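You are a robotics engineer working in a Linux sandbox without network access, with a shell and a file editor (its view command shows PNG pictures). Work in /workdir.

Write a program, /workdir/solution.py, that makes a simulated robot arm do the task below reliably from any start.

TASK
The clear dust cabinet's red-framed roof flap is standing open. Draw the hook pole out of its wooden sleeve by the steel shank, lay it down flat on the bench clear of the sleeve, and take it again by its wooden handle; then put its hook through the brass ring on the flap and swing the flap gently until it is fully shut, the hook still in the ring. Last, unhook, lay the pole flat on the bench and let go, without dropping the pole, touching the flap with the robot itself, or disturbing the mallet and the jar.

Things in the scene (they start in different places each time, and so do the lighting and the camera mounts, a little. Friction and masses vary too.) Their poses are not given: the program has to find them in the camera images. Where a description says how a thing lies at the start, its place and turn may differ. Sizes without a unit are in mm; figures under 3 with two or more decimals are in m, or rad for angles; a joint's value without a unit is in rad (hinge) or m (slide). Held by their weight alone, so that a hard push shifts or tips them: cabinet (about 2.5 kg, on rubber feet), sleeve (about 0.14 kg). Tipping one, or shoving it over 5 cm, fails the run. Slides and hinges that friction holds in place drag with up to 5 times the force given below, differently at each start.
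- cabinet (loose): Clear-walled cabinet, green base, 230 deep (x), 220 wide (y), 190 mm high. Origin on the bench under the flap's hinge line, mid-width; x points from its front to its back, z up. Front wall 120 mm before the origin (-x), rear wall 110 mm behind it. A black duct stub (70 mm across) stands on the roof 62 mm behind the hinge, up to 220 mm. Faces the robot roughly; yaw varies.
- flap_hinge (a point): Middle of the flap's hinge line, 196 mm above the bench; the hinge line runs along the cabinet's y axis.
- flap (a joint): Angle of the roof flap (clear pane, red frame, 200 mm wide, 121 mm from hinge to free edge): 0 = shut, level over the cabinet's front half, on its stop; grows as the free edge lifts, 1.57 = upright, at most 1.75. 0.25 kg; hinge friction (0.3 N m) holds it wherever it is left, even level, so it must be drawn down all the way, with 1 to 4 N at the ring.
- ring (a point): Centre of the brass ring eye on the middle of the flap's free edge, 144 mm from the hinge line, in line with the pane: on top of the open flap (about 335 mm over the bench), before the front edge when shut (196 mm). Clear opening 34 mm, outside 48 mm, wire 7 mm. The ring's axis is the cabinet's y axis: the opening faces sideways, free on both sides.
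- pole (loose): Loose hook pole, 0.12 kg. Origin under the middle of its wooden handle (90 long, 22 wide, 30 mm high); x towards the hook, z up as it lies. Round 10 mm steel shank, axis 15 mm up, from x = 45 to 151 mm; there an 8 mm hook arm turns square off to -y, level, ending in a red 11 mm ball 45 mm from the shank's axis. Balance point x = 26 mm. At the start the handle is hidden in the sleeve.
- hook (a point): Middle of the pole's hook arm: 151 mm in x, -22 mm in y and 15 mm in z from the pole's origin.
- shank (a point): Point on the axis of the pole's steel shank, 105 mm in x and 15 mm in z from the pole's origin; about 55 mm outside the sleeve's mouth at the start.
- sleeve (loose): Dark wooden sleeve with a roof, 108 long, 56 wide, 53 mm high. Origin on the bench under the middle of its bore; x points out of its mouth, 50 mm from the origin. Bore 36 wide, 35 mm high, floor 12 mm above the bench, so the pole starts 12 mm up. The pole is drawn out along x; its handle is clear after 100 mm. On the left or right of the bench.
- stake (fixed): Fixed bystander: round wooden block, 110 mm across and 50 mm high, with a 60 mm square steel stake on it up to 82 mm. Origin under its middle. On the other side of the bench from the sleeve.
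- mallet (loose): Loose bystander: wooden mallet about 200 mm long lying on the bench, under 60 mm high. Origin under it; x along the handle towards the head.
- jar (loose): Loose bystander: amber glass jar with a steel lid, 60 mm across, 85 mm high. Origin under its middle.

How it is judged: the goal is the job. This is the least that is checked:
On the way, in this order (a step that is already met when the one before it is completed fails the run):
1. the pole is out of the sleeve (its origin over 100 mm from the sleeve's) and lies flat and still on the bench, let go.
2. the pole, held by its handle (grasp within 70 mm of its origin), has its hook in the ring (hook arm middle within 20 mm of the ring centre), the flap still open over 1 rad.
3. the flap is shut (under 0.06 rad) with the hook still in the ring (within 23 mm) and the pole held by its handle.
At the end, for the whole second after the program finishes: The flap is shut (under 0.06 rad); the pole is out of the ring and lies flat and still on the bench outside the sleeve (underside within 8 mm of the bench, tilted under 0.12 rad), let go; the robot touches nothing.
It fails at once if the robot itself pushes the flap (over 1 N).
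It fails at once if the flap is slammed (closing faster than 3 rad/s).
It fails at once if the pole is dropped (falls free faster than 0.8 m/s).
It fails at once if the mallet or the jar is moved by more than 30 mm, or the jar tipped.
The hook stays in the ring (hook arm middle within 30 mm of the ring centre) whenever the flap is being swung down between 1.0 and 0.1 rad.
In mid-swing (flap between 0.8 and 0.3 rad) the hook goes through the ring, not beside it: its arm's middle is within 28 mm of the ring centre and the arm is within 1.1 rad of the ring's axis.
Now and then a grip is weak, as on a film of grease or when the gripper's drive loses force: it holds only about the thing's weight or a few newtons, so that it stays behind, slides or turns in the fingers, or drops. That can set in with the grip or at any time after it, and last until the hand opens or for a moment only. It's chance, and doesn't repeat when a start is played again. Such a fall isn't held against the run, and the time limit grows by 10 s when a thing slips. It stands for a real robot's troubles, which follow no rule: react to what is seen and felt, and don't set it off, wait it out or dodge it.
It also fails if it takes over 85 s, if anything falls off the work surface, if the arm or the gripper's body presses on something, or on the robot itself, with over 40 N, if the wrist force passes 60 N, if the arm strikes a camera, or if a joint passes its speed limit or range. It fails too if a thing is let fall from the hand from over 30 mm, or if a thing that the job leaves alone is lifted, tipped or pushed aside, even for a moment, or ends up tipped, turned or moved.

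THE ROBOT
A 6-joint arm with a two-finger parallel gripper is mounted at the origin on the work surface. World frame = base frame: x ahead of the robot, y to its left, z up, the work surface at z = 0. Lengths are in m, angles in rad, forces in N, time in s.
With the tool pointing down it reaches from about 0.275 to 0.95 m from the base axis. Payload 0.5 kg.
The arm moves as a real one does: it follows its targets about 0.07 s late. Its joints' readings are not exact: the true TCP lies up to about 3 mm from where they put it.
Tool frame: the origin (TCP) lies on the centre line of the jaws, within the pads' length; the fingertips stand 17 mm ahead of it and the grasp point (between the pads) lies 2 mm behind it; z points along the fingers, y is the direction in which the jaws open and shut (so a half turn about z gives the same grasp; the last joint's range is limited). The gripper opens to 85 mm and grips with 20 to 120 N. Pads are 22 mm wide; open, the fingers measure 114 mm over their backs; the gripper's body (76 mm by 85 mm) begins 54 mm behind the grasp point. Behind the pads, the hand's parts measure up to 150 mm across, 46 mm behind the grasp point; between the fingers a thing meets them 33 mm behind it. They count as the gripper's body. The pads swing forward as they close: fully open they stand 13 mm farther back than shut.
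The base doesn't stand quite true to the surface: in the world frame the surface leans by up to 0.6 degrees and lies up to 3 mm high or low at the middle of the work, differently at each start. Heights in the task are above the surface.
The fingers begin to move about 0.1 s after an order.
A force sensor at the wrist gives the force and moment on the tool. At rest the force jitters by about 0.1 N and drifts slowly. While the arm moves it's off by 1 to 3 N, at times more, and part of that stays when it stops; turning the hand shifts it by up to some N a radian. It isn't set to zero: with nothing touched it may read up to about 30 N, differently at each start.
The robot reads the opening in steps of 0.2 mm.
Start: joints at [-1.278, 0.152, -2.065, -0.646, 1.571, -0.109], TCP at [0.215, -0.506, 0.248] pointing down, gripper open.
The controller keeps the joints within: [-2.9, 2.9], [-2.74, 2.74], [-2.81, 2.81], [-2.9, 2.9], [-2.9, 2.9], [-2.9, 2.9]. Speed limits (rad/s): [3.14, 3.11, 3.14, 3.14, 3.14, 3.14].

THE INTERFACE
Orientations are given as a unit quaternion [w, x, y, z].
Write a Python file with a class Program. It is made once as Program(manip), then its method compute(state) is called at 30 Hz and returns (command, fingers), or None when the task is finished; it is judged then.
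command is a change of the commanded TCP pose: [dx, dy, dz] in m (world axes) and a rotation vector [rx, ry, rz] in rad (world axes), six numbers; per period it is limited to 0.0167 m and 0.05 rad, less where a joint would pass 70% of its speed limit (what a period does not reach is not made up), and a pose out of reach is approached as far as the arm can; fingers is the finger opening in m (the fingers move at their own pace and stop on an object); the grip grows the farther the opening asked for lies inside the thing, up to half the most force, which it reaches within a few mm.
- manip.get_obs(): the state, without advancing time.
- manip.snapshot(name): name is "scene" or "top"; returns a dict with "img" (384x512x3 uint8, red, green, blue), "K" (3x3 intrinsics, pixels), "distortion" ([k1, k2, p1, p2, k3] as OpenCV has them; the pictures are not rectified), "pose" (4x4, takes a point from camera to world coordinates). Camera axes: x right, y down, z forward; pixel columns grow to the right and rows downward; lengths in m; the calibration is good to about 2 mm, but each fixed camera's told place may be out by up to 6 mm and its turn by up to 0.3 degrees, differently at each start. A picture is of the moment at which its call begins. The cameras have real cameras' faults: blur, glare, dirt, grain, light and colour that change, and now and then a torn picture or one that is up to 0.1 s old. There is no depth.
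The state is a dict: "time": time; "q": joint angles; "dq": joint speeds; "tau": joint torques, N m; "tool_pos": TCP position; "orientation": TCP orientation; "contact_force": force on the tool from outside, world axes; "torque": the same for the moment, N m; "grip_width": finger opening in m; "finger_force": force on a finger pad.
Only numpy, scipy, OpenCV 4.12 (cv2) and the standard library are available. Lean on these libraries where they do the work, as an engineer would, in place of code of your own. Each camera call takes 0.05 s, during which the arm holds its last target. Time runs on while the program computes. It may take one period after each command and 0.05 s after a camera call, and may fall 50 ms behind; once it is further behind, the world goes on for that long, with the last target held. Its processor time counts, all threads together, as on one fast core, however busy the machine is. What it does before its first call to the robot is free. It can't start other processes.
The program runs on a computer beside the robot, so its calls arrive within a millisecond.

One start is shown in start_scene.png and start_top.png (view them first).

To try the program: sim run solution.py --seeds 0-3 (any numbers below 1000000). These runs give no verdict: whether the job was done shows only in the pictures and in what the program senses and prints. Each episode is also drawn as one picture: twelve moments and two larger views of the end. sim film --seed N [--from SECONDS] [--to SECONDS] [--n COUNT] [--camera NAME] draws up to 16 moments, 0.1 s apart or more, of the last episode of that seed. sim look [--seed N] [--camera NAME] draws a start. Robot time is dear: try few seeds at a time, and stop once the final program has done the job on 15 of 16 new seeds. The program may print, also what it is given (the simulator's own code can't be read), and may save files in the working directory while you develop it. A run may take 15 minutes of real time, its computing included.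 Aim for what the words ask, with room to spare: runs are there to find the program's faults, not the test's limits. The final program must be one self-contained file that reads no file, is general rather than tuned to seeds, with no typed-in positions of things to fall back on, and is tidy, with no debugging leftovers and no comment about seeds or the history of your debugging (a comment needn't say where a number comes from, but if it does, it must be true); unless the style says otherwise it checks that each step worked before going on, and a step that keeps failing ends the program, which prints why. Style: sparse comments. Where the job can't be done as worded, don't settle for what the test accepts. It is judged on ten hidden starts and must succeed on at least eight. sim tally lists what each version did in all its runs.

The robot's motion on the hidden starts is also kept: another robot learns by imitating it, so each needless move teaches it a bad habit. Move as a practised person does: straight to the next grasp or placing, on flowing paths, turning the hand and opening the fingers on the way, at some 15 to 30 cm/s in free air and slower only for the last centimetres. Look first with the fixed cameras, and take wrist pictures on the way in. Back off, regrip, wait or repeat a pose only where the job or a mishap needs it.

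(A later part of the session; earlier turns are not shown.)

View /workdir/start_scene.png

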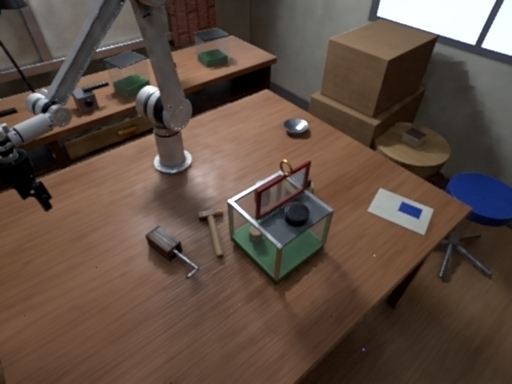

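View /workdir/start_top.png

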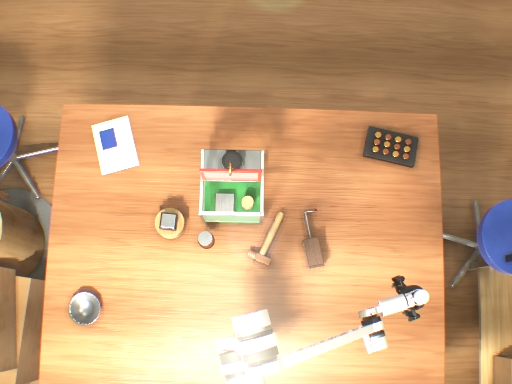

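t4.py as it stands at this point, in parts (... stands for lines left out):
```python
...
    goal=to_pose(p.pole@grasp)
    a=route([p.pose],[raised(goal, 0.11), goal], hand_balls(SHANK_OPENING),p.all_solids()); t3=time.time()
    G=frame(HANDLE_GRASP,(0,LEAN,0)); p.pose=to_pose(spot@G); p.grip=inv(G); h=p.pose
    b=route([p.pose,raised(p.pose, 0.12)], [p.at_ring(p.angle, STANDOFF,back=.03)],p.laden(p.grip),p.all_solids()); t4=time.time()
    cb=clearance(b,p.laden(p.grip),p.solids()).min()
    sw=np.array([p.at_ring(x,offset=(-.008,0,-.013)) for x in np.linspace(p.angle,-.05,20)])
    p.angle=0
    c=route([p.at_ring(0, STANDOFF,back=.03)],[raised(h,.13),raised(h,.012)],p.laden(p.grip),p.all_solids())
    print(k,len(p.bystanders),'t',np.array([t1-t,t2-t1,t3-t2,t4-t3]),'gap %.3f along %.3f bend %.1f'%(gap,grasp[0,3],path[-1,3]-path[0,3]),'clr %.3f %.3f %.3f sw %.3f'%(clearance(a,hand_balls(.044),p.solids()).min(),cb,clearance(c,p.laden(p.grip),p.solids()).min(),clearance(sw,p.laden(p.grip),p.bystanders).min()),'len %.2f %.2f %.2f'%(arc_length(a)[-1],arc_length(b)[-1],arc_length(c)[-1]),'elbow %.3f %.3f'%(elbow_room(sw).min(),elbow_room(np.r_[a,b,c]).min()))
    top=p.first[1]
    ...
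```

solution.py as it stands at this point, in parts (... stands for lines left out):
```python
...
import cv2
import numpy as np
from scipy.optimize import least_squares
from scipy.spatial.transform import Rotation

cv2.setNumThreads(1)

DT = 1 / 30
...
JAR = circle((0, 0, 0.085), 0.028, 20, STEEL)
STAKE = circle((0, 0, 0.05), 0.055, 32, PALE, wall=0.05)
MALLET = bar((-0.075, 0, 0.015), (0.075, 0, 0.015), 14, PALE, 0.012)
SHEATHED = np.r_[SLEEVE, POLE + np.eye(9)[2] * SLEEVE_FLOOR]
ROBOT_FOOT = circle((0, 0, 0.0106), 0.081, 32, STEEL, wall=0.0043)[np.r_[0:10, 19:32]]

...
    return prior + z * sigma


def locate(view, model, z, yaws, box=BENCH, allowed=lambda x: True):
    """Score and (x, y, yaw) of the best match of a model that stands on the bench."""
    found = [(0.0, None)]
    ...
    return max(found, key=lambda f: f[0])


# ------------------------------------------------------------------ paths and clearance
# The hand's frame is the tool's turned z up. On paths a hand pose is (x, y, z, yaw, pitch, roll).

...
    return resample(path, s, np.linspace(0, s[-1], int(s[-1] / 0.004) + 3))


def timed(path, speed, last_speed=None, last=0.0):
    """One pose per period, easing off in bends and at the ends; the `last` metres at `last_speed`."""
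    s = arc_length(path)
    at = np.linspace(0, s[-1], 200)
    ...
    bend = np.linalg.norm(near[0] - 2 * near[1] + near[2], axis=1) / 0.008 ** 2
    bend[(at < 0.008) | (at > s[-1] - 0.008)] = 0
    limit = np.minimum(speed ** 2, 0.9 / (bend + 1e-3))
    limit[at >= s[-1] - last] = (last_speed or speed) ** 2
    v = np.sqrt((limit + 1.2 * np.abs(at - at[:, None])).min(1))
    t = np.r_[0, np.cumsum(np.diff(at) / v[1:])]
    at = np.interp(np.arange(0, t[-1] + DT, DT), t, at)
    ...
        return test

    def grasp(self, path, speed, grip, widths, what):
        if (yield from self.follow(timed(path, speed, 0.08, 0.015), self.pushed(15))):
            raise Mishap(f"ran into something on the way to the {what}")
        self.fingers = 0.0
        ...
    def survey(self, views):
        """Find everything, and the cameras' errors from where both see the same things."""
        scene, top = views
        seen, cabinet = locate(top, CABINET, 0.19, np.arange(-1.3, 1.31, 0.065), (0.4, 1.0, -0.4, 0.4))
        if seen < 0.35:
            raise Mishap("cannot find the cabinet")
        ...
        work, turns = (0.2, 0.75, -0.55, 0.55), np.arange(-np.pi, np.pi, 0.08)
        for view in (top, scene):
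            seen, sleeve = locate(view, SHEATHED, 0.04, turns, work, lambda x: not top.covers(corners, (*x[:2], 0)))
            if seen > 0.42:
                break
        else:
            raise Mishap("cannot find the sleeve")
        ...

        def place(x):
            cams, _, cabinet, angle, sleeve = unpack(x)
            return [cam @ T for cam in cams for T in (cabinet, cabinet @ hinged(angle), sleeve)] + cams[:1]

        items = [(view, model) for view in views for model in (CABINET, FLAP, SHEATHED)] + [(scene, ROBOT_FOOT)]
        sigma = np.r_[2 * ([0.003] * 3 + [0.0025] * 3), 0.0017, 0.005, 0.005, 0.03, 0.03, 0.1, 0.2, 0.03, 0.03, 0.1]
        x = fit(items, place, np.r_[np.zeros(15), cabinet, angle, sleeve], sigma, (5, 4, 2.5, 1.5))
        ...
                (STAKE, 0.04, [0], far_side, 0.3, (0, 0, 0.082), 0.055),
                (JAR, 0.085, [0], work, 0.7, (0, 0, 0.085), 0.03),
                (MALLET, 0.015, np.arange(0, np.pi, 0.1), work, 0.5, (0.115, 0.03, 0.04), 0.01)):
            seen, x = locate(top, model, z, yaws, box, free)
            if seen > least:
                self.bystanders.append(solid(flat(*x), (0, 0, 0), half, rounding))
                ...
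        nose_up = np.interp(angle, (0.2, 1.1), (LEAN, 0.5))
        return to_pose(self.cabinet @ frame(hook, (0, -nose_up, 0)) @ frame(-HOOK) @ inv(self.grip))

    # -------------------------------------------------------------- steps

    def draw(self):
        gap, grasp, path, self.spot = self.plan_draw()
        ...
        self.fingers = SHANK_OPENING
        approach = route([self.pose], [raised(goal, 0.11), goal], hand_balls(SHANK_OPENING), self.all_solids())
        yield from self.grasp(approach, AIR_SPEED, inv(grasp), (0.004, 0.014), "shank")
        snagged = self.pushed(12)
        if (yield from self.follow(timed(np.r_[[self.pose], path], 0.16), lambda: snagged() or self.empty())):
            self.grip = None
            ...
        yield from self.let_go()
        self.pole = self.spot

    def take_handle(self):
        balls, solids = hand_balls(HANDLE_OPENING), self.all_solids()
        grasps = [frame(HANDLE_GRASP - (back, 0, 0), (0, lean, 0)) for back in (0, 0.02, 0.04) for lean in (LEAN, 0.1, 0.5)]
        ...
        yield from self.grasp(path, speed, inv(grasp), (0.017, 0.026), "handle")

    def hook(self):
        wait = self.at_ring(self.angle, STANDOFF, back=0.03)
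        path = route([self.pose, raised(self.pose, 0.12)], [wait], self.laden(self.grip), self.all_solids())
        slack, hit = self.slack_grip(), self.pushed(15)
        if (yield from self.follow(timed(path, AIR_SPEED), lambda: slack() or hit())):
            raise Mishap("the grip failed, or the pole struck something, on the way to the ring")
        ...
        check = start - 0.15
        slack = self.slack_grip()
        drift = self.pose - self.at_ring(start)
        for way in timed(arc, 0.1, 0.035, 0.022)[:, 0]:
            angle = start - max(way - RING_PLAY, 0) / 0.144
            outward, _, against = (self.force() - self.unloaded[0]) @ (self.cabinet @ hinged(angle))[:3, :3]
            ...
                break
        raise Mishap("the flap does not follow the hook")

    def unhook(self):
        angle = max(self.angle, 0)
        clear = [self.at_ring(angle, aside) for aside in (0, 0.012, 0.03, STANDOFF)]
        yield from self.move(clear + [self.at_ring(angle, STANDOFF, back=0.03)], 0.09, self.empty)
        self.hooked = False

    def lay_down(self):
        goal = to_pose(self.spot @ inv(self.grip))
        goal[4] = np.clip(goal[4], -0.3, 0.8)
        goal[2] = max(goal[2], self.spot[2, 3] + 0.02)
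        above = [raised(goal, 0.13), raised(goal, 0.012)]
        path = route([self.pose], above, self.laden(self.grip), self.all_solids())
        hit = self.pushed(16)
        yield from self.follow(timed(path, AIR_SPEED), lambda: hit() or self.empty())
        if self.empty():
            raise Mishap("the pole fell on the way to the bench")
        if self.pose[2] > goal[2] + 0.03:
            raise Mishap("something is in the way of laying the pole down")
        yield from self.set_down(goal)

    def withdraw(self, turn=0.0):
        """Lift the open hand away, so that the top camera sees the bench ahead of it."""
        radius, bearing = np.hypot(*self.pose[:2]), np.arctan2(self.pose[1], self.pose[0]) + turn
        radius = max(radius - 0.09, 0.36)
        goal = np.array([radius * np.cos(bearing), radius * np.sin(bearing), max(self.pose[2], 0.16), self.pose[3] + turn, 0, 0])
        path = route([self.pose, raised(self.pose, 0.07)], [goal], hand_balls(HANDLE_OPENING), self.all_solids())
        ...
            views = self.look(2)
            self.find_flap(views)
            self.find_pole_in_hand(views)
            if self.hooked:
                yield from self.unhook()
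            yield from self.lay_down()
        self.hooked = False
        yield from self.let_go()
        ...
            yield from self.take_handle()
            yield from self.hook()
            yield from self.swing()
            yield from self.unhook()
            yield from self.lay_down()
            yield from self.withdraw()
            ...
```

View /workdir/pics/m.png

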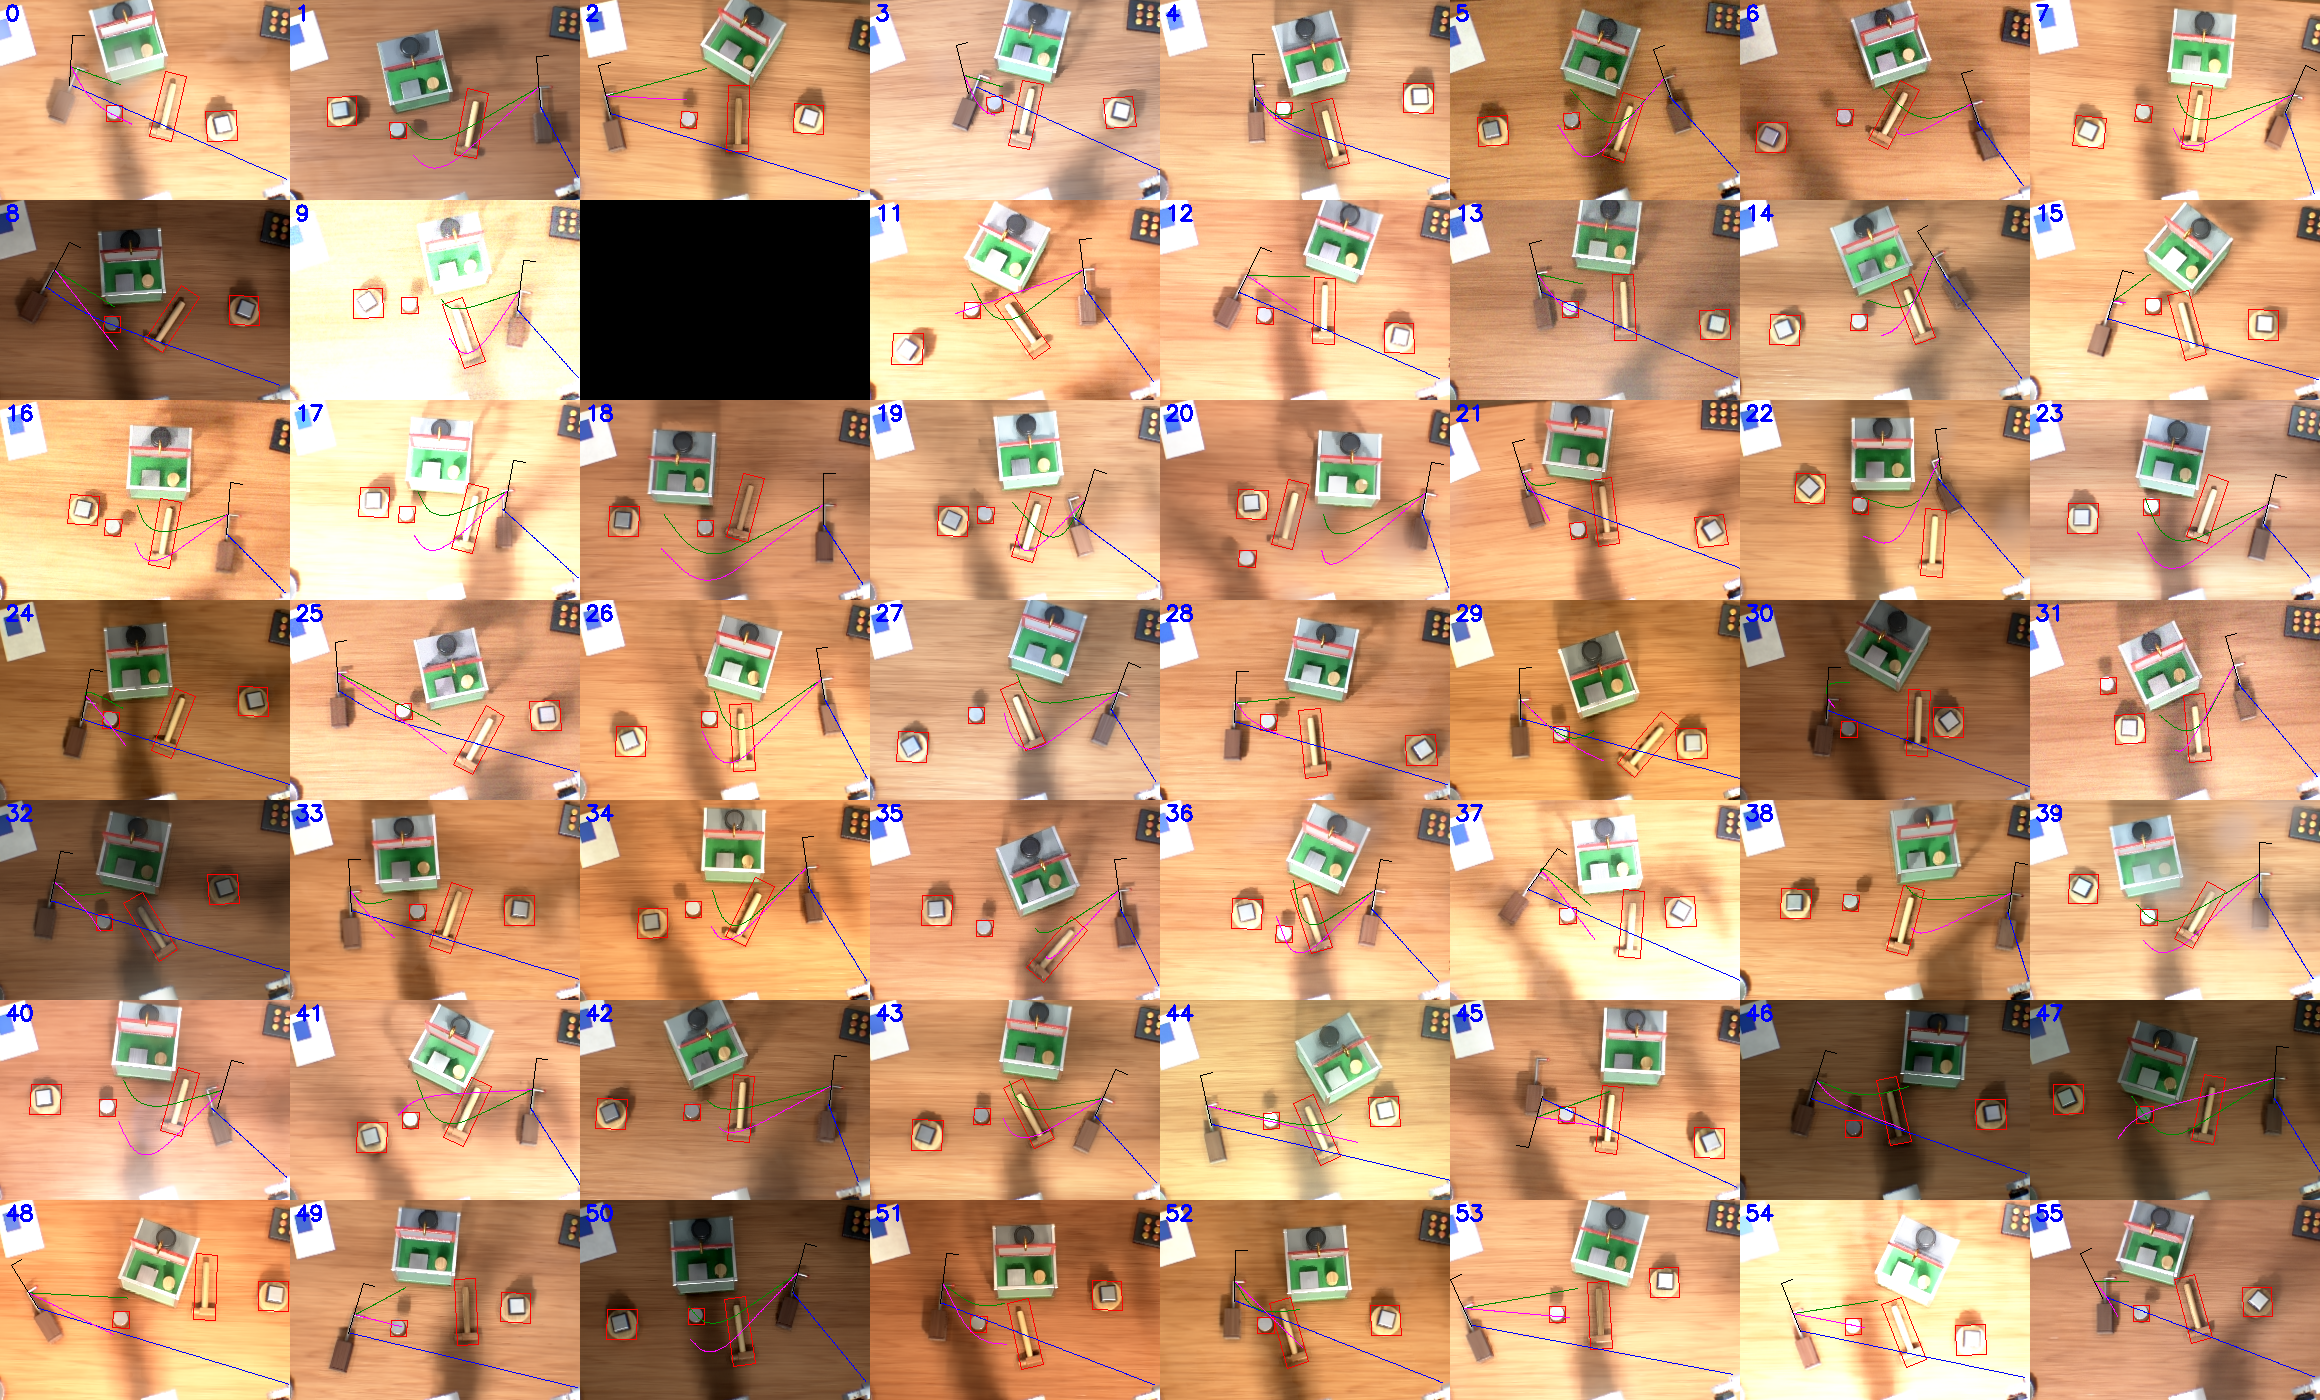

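```bash
cd /workdir; python3 - <<'E'
s=open('solution.py').read()
def rep(a,b):
    global s
    assert s.count(a)==1,(a,s.count(a)); s=s.replace(a,b)
a=s.index("def locate"); b=s.index("# ------------------------------------------------------------------ paths")
s=s[:a]+'''def locate(view, parts, z, yaws, box, allowed=lambda x: True):
    """Score and (x, y, yaw) of the best match of a thing that stands on the bench; all its parts must show."""
    found = [(0.0, None)]
    for guess in filter(allowed, view.search(np.vstack(parts), z, yaws, 6, box)):
        x = fit([(view, part) for part in parts], lambda x: [view.cam @ flat(*x)] * len(parts), guess, (0.02, 0.02, 0.1))
        found.append((gmean([view.score(part, flat(*x)) + 1e-6 for part in parts]), x))
    return max(found, key=lambda f: f[0])


'''+s[b:]
rep("import Rotation\n","import Rotation\nfrom scipy.stats import gmean\n")
rep("SHEATHED = np.r_[SLEEVE, POLE + np.eye(9)[2] * SLEEVE_FLOOR]","SHEATHED = [SLEEVE, *np.split(POLE + np.eye(9)[2] * SLEEVE_FLOOR, [22])]")
rep("locate(top, CABINET,","locate(top, [CABINET],")
rep("locate(top, model,","locate(top, [model],")
rep("(cabinet, cabinet @ hinged(angle), sleeve)]","(cabinet, cabinet @ hinged(angle), sleeve, sleeve, sleeve)]")
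rep("(CABINET, FLAP, SHEATHED)","(CABINET, FLAP, *SHEATHED)")
rep("            if seen > 0.42:\n","            print('sleeve', round(seen, 2))\n            if seen > 0.36:\n")
rep('''def timed(path, speed, last_speed=None, last=0.0):
    """One pose per period, easing off in bends and at the ends; the `last` metres at `last_speed`."""''','''def timed(path, speed, first=(0.0, 0.0), last=(0.0, 0.0)):
    """One pose per period, easing off in bends and at the ends; `first` and `last` are slow (length, speed)."""''')
rep("    limit[at >= s[-1] - last] = (last_speed or speed) ** 2\n","    limit[at < first[0]] = first[1] ** 2\n    limit[at > s[-1] - last[0]] = last[1] ** 2\n")
rep("timed(path, speed, 0.08, 0.015)","timed(path, speed, last=(0.015, 0.08))")
rep("timed(arc, 0.1, 0.035, 0.022)","timed(arc, 0.1, last=(0.022, 0.035))")
a=s.index("        snagged = self.pushed(12)"); b=s.index("    def take_handle")
s=s[:a]+'''        down = to_pose(self.spot @ grasp)
        path = np.r_[[self.pose], path[:-2], rounded([path[-2], path[-1], down, raised(down, -0.01)])]
        if not (yield from self.set_down(timed(path, 0.17, last=(0.02, 0.035)), down[2])):
            self.grip = None
            raise Mishap("the pole did not come out")
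        self.drawn = True

    def set_down(self, poses, height):
        """Follow the poses until the pole rests with the hand at about this height, and let go.

        A pole that has turned in the fingers touches early and is pressed level."""
        blocked, lifts = self.pushed(16), []

        def stop():
            if self.pose[2] < height + 0.01:
                lifts.append(self.force()[2])
            return blocked() or self.empty() or (self.pose[2] < height + 0.004 and lifts[-1] > np.mean(lifts[:5]) + 3)

        rests = yield from self.follow(poses, stop)
        print("down", rests, round(1000 * (self.pose[2] - height), 1))
        if self.empty() or np.hypot(*(self.pose - poses[-1])[:2]) > 0.01 or self.pose[2] > height + 0.025:
            return False
        yield from self.let_go()
        self.pole = self.spot
        return True

'''+s[b:]
rep('''        wait = self.at_ring(self.angle, STANDOFF, back=0.03)
        path = route([self.pose, raised(self.pose, 0.12)], [wait], self.laden(self.grip), self.all_solids())
''','''        wait = self.at_ring(self.angle, STANDOFF, back=0.035)
        path = route([self.pose, raised(self.pose, 0.12)], [*self.past_ring(self.pose), wait],
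                     self.laden(self.grip), self.all_solids())
''')
rep('''    # -------------------------------------------------------------- steps
''','''    def past_ring(self, pose):
        """A corner in front of the ring, if the way between the pose and the hook's side crosses it."""
        crosses = apply(inv(self.cabinet), pose[:3])[1] < 0
        return [self.at_ring(max(self.angle, 0), 0.01, back=0.085)] if crosses else []

    # -------------------------------------------------------------- steps
''')
a=s.index("    def unhook"); b=s.index("    def withdraw")
s=s[:a]+'''    def lay_down(self):
        """Slide the hook out of the ring if it is in, and lay the pole where it lay before."""
        goal = to_pose(self.spot @ inv(self.grip))
        goal[4] = np.clip(goal[4], -0.3, 0.8)
        goal[2] = max(goal[2], self.spot[2, 3] + 0.02)
        out, lead = [self.pose], [self.pose]
        if self.hooked:
            angle = max(self.angle, 0)
            out = rounded([self.pose, *(self.at_ring(angle, aside) for aside in (0.004, 0.025, 0.042))])
            lead = [out[-1], self.at_ring(angle, 0.066, back=0.012), *self.past_ring(goal)]
        onward = route(lead, [raised(goal, 0.13), raised(goal, 0.012)], self.laden(self.grip), self.all_solids())
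        path = np.r_[out[:-1], onward, [raised(goal, -0.01)]]
        poses = timed(path, AIR_SPEED, first=(0.05, 0.08), last=(0.022, 0.035))
        self.hooked = False
        if not (yield from self.set_down(poses, goal[2])):
            raise Mishap("the pole fell, or struck something, on the way to the bench")

'''+s[b:]
rep('''            if self.hooked:
                yield from self.unhook()
''','')
rep("            yield from self.unhook()\n","")
open('solution.py','w').write(s)
s=open('t4.py').read()
rep("[p.at_ring(p.angle, STANDOFF,back=.03)]","[*p.past_ring(p.pose),p.at_ring(p.angle, STANDOFF,back=.035)]")
rep("[p.at_ring(0, STANDOFF,back=.03)]","[p.at_ring(0, .042),p.at_ring(0,.066,back=.012),*p.past_ring(h)]")
open('t4.py','w').write(s)
E
export OMP_NUM_THREADS=1 OPENBLAS_NUM_THREADS=1; python3 t4.py | awk '/^sleeve/{printf "%s ",$2;next}{print}'
```

View /workdir/pics/m.png

```text
0.56 0 3 t [0.43  0.033 0.005 0.062] gap 0.028 along 0.085 bend 0.3 clr 0.040 0.021 0.009 sw 0.069 len 0.96 0.50 0.57 elbow 0.173 0.141
0.5 1 3 t [0.408 0.005 0.003 0.005] gap 0.134 along 0.085 bend 0.0 clr 0.140 0.020 0.009 sw 0.082 len 0.48 0.66 0.69 elbow 0.066 0.030
0.71 2 3 t [0.42  0.006 0.004 0.004] gap 0.204 along 0.085 bend -0.0 clr 0.072 0.021 0.009 sw 0.022 len 1.11 0.55 0.45 elbow 0.233 0.072
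0.67 3 3 t [0.408 0.062 0.004 0.004] gap 0.009 along 0.110 bend 0.6 clr 0.014 0.021 0.009 sw 0.045 len 0.85 0.36 0.33 elbow 0.181 0.161
0.68 4 3 t [0.457 0.078 0.022 0.046] gap 0.035 along 0.110 bend -0.0 clr 0.034 0.021 0.009 sw 0.067 len 0.92 0.44 0.44 elbow 0.105 0.086
0.55 5 3 t [0.346 0.004 0.003 0.066] gap 0.043 along 0.085 bend 0.0 clr 0.056 0.020 0.009 sw 0.030 len 0.56 0.67 0.74 elbow 0.156 0.124
0.65 6 3 t [0.385 0.005 0.003 0.009] gap 0.103 along 0.085 bend 0.0 clr 0.198 0.020 0.009 sw 0.081 len 0.50 0.52 0.44 elbow 0.172 0.125
0.64 7 3 t [0.454 0.006 0.004 0.006] gap 0.163 along 0.085 bend 0.0 clr 0.163 0.020 0.009 sw 0.067 len 0.45 0.59 0.64 elbow 0.142 0.100
0.49 8 3 t [0.445 0.005 0.013 0.048] gap 0.076 along 0.085 bend -0.0 clr 0.030 0.019 0.007 sw 0.067 len 1.04 0.49 0.55 elbow 0.074 0.090
0.54 9 3 t [0.455 0.006 0.004 0.013] gap 0.054 along 0.085 bend 0.0 clr 0.090 0.020 0.009 sw 0.067 len 0.48 0.50 0.51 elbow 0.130 0.085
0.34 0.22 10 cannot find the sleeve
0.54 11 3 t [0.382 0.004 0.003 0.054] gap 0.075 along 0.085 bend -0.0 clr 0.143 0.020 0.009 sw 0.033 len 0.59 0.70 0.78 elbow 0.199 0.164
0.46 12 3 t [0.36  0.006 0.004 0.004] gap 0.044 along 0.085 bend 0.0 clr 0.043 0.021 0.009 sw 0.070 len 0.91 0.40 0.33 elbow 0.172 0.121
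0.38 13 3 t [0.379 0.004 0.003 0.003] gap 0.041 along 0.085 bend -0.0 clr 0.048 0.021 0.005 sw 0.052 len 0.93 0.36 0.35 elbow 0.187 0.136
0.54 14 3 t [0.387 0.006 0.004 0.077] gap 0.029 along 0.085 bend 0.0 clr 0.064 0.020 0.009 sw 0.082 len 0.68 0.60 0.67 elbow 0.114 0.071
0.77 15 3 t [0.34  0.004 0.003 0.009] gap 0.055 along 0.085 bend 0.0 clr 0.078 0.021 0.009 sw 0.045 len 0.92 0.39 0.23 elbow 0.212 0.077
0.58 16 3 t [0.385 0.006 0.004 0.011] gap 0.088 along 0.085 bend 0.0 clr 0.125 0.020 0.009 sw 0.067 len 0.47 0.53 0.54 elbow 0.099 0.061
0.52 17 3 t [0.39  0.024 0.003 0.018] gap 0.026 along 0.085 bend -0.2 clr 0.025 0.020 0.009 sw 0.067 len 0.54 0.54 0.58 elbow 0.092 0.056
0.65 18 3 t [0.38  0.005 0.003 0.004] gap 0.167 along 0.085 bend 0.0 clr 0.194 0.020 0.009 sw 0.086 len 0.45 0.74 0.78 elbow 0.119 0.075
0.71 19 3 t [0.382 0.058 0.003 0.01 ] gap 0.014 along 0.085 bend -0.6 clr 0.059 0.020 0.009 sw 0.066 len 0.58 0.48 0.48 elbow 0.120 0.077
0.61 20 3 t [0.383 0.004 0.004 0.021] gap 0.110 along 0.085 bend 0.0 clr 0.110 0.020 0.009 sw 0.158 len 0.45 0.58 0.66 elbow 0.078 0.028
0.71 21 3 t [0.387 0.057 0.004 0.013] gap 0.019 along 0.085 bend 0.0 clr 0.014 0.021 0.009 sw 0.035 len 0.97 0.37 0.37 elbow 0.211 0.155
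0.67 22 3 t [0.371 0.057 0.004 0.079] gap 0.016 along 0.085 bend -0.3 clr 0.036 0.020 0.009 sw 0.076 len 0.67 0.64 0.71 elbow 0.096 0.064
0.64 23 3 t [0.367 0.006 0.004 0.005] gap 0.103 along 0.085 bend 0.0 clr 0.115 0.020 0.009 sw 0.055 len 0.42 0.61 0.67 elbow 0.112 0.067
0.62 24 3 t [0.426 0.047 0.003 0.076] gap 0.011 along 0.085 bend 0.1 clr 0.011 0.021 0.000 sw 0.077 len 0.91 0.48 0.47 elbow 0.086 0.081
0.55 25 3 t [0.362 0.006 0.013 0.03 ] gap 0.170 along 0.085 bend 0.0 clr 0.053 0.021 0.009 sw 0.066 len 1.06 0.59 0.62 elbow 0.051 0.048
0.69 26 3 t [0.354 0.005 0.004 0.035] gap 0.103 along 0.085 bend 0.0 clr 0.156 0.020 0.009 sw 0.041 len 0.52 0.63 0.73 elbow 0.098 0.072
0.69 27 3 t [0.468 0.006 0.004 0.023] gap 0.128 along 0.085 bend -0.0 clr 0.128 0.020 0.009 sw 0.066 len 0.45 0.58 0.63 elbow 0.175 0.134
0.62 28 3 t [0.447 0.005 0.004 0.004] gap 0.028 along 0.085 bend -0.0 clr 0.028 0.021 0.009 sw 0.068 len 0.93 0.39 0.35 elbow 0.115 0.087
0.67 29 3 t [0.44  0.006 0.005 0.04 ] gap 0.075 along 0.085 bend -0.0 clr 0.036 0.021 0.009 sw 0.066 len 0.97 0.48 0.51 elbow 0.048 0.045
0.39 30 3 t [0.462 0.07  0.004 0.019] gap 0.030 along 0.110 bend 0.1 clr 0.030 0.021 0.009 sw 0.026 len 0.91 0.37 0.24 elbow 0.231 0.108
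0.55 31 3 t [0.457 0.005 0.004 0.018] gap 0.076 along 0.085 bend 0.0 clr 0.076 0.020 0.009 sw 0.067 len 0.62 0.53 0.62 elbow 0.101 0.059
0.64 32 3 t [0.474 0.005 0.004 0.017] gap 0.100 along 0.085 bend -0.0 clr 0.045 0.021 0.009 sw 0.036 len 1.02 0.40 0.38 elbow 0.123 0.098
0.58 33 3 t [0.489 0.006 0.005 0.029] gap 0.042 along 0.085 bend 0.0 clr 0.055 0.021 0.009 sw 0.053 len 0.99 0.39 0.42 elbow 0.111 0.082
0.69 34 3 t [0.451 0.005 0.004 0.027] gap 0.082 along 0.085 bend -0.0 clr 0.080 0.020 0.009 sw 0.067 len 0.57 0.57 0.63 elbow 0.155 0.111
0.57 35 3 t [0.471 0.006 0.004 0.013] gap 0.095 along 0.085 bend 0.0 clr 0.101 0.019 0.009 sw 0.066 len 0.49 0.52 0.54 elbow 0.095 0.053
0.68 36 3 t [0.462 0.006 0.004 0.044] gap 0.027 along 0.085 bend -0.0 clr 0.059 0.020 0.009 sw 0.022 len 0.51 0.55 0.63 elbow 0.161 0.111
0.6 37 3 t [0.482 0.006 0.005 0.116] gap 0.029 along 0.085 bend 0.0 clr 0.032 0.017 0.005 sw 0.073 len 0.96 0.58 0.65 elbow 0.123 0.131
0.43 38 3 t [0.495 0.006 0.004 0.005] gap 0.147 along 0.085 bend 0.0 clr 0.172 0.020 0.009 sw 0.082 len 0.42 0.54 0.55 elbow 0.150 0.105
0.66 39 3 t [0.447 0.006 0.004 0.005] gap 0.082 along 0.085 bend -0.0 clr 0.081 0.020 0.009 sw 0.046 len 0.53 0.63 0.66 elbow 0.111 0.072
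0.67 40 3 t [0.449 0.073 0.004 0.013] gap 0.024 along 0.085 bend -0.6 clr 0.038 0.020 0.009 sw 0.065 len 0.56 0.55 0.59 elbow 0.152 0.113
0.69 41 3 t [0.439 0.005 0.004 0.047] gap 0.102 along 0.085 bend -0.0 clr 0.111 0.020 0.009 sw 0.021 len 0.49 0.65 0.73 elbow 0.185 0.120
0.33 0.46 42 3 t [0.586 0.006 0.004 0.005] gap 0.224 along 0.085 bend 0.0 clr 0.224 0.019 0.009 sw 0.067 len 0.47 0.62 0.60 elbow 0.155 0.108
0.64 43 3 t [0.435 0.005 0.003 0.012] gap 0.090 along 0.085 bend 0.0 clr 0.118 0.020 0.009 sw 0.073 len 0.46 0.54 0.56 elbow 0.166 0.124
0.7 44 3 t [0.446 0.006 0.005 0.031] gap 0.126 along 0.085 bend -0.0 clr 0.065 0.021 0.009 sw 0.052 len 1.02 0.64 0.68 elbow 0.167 0.076
0.49 45 3 t [0.334 0.044 0.003 0.003] gap 0.007 along 0.085 bend -0.1 clr 0.025 0.021 0.009 sw 0.067 len 1.23 0.77 0.74 elbow 0.157 0.126
0.49 46 3 t [0.31  0.004 0.003 0.008] gap 0.108 along 0.085 bend -0.0 clr 0.065 0.020 0.009 sw 0.071 len 0.95 0.51 0.49 elbow 0.127 0.109
0.61 47 3 t [0.433 0.006 0.003 0.046] gap 0.128 along 0.085 bend -0.0 clr 0.129 0.020 0.009 sw 0.062 len 0.49 0.73 0.82 elbow 0.126 0.066
0.47 48 3 t [0.452 0.006 0.005 0.005] gap 0.207 along 0.085 bend 0.0 clr 0.069 0.021 0.009 sw 0.045 len 1.10 0.54 0.50 elbow 0.106 0.084
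0.72 49 3 t [0.462 0.006 0.005 0.011] gap 0.079 along 0.085 bend 0.0 clr 0.064 0.021 0.009 sw 0.033 len 0.96 0.40 0.29 elbow 0.153 0.051
0.5 50 3 t [0.432 0.006 0.004 0.016] gap 0.112 along 0.085 bend 0.0 clr 0.121 0.020 0.009 sw 0.047 len 0.55 0.60 0.64 elbow 0.113 0.071
0.4 51 3 t [0.397 0.006 0.005 0.013] gap 0.075 along 0.085 bend -0.0 clr 0.053 0.021 0.008 sw 0.066 len 0.96 0.42 0.45 elbow 0.094 0.105
0.55 52 3 t [0.452 0.006 0.005 0.033] gap 0.073 along 0.085 bend -0.0 clr 0.045 0.021 0.008 sw 0.074 len 0.94 0.45 0.46 elbow 0.090 0.095
0.69 53 3 t [0.452 0.007 0.004 0.005] gap 0.224 along 0.085 bend 0.0 clr 0.088 0.021 0.009 sw 0.063 len 1.11 0.58 0.52 elbow 0.156 0.060
0.58 54 3 t [0.454 0.006 0.005 0.005] gap 0.106 along 0.085 bend -0.0 clr 0.061 0.021 0.009 sw 0.055 len 0.99 0.49 0.42 elbow 0.114 0.058
0.54 55 3 t [0.484 0.068 0.004 0.006] gap 0.015 along 0.085 bend 0.4 clr 0.039 0.021 0.008 sw 0.036 len 0.95 0.37 0.33 elbow 0.186 0.112
```

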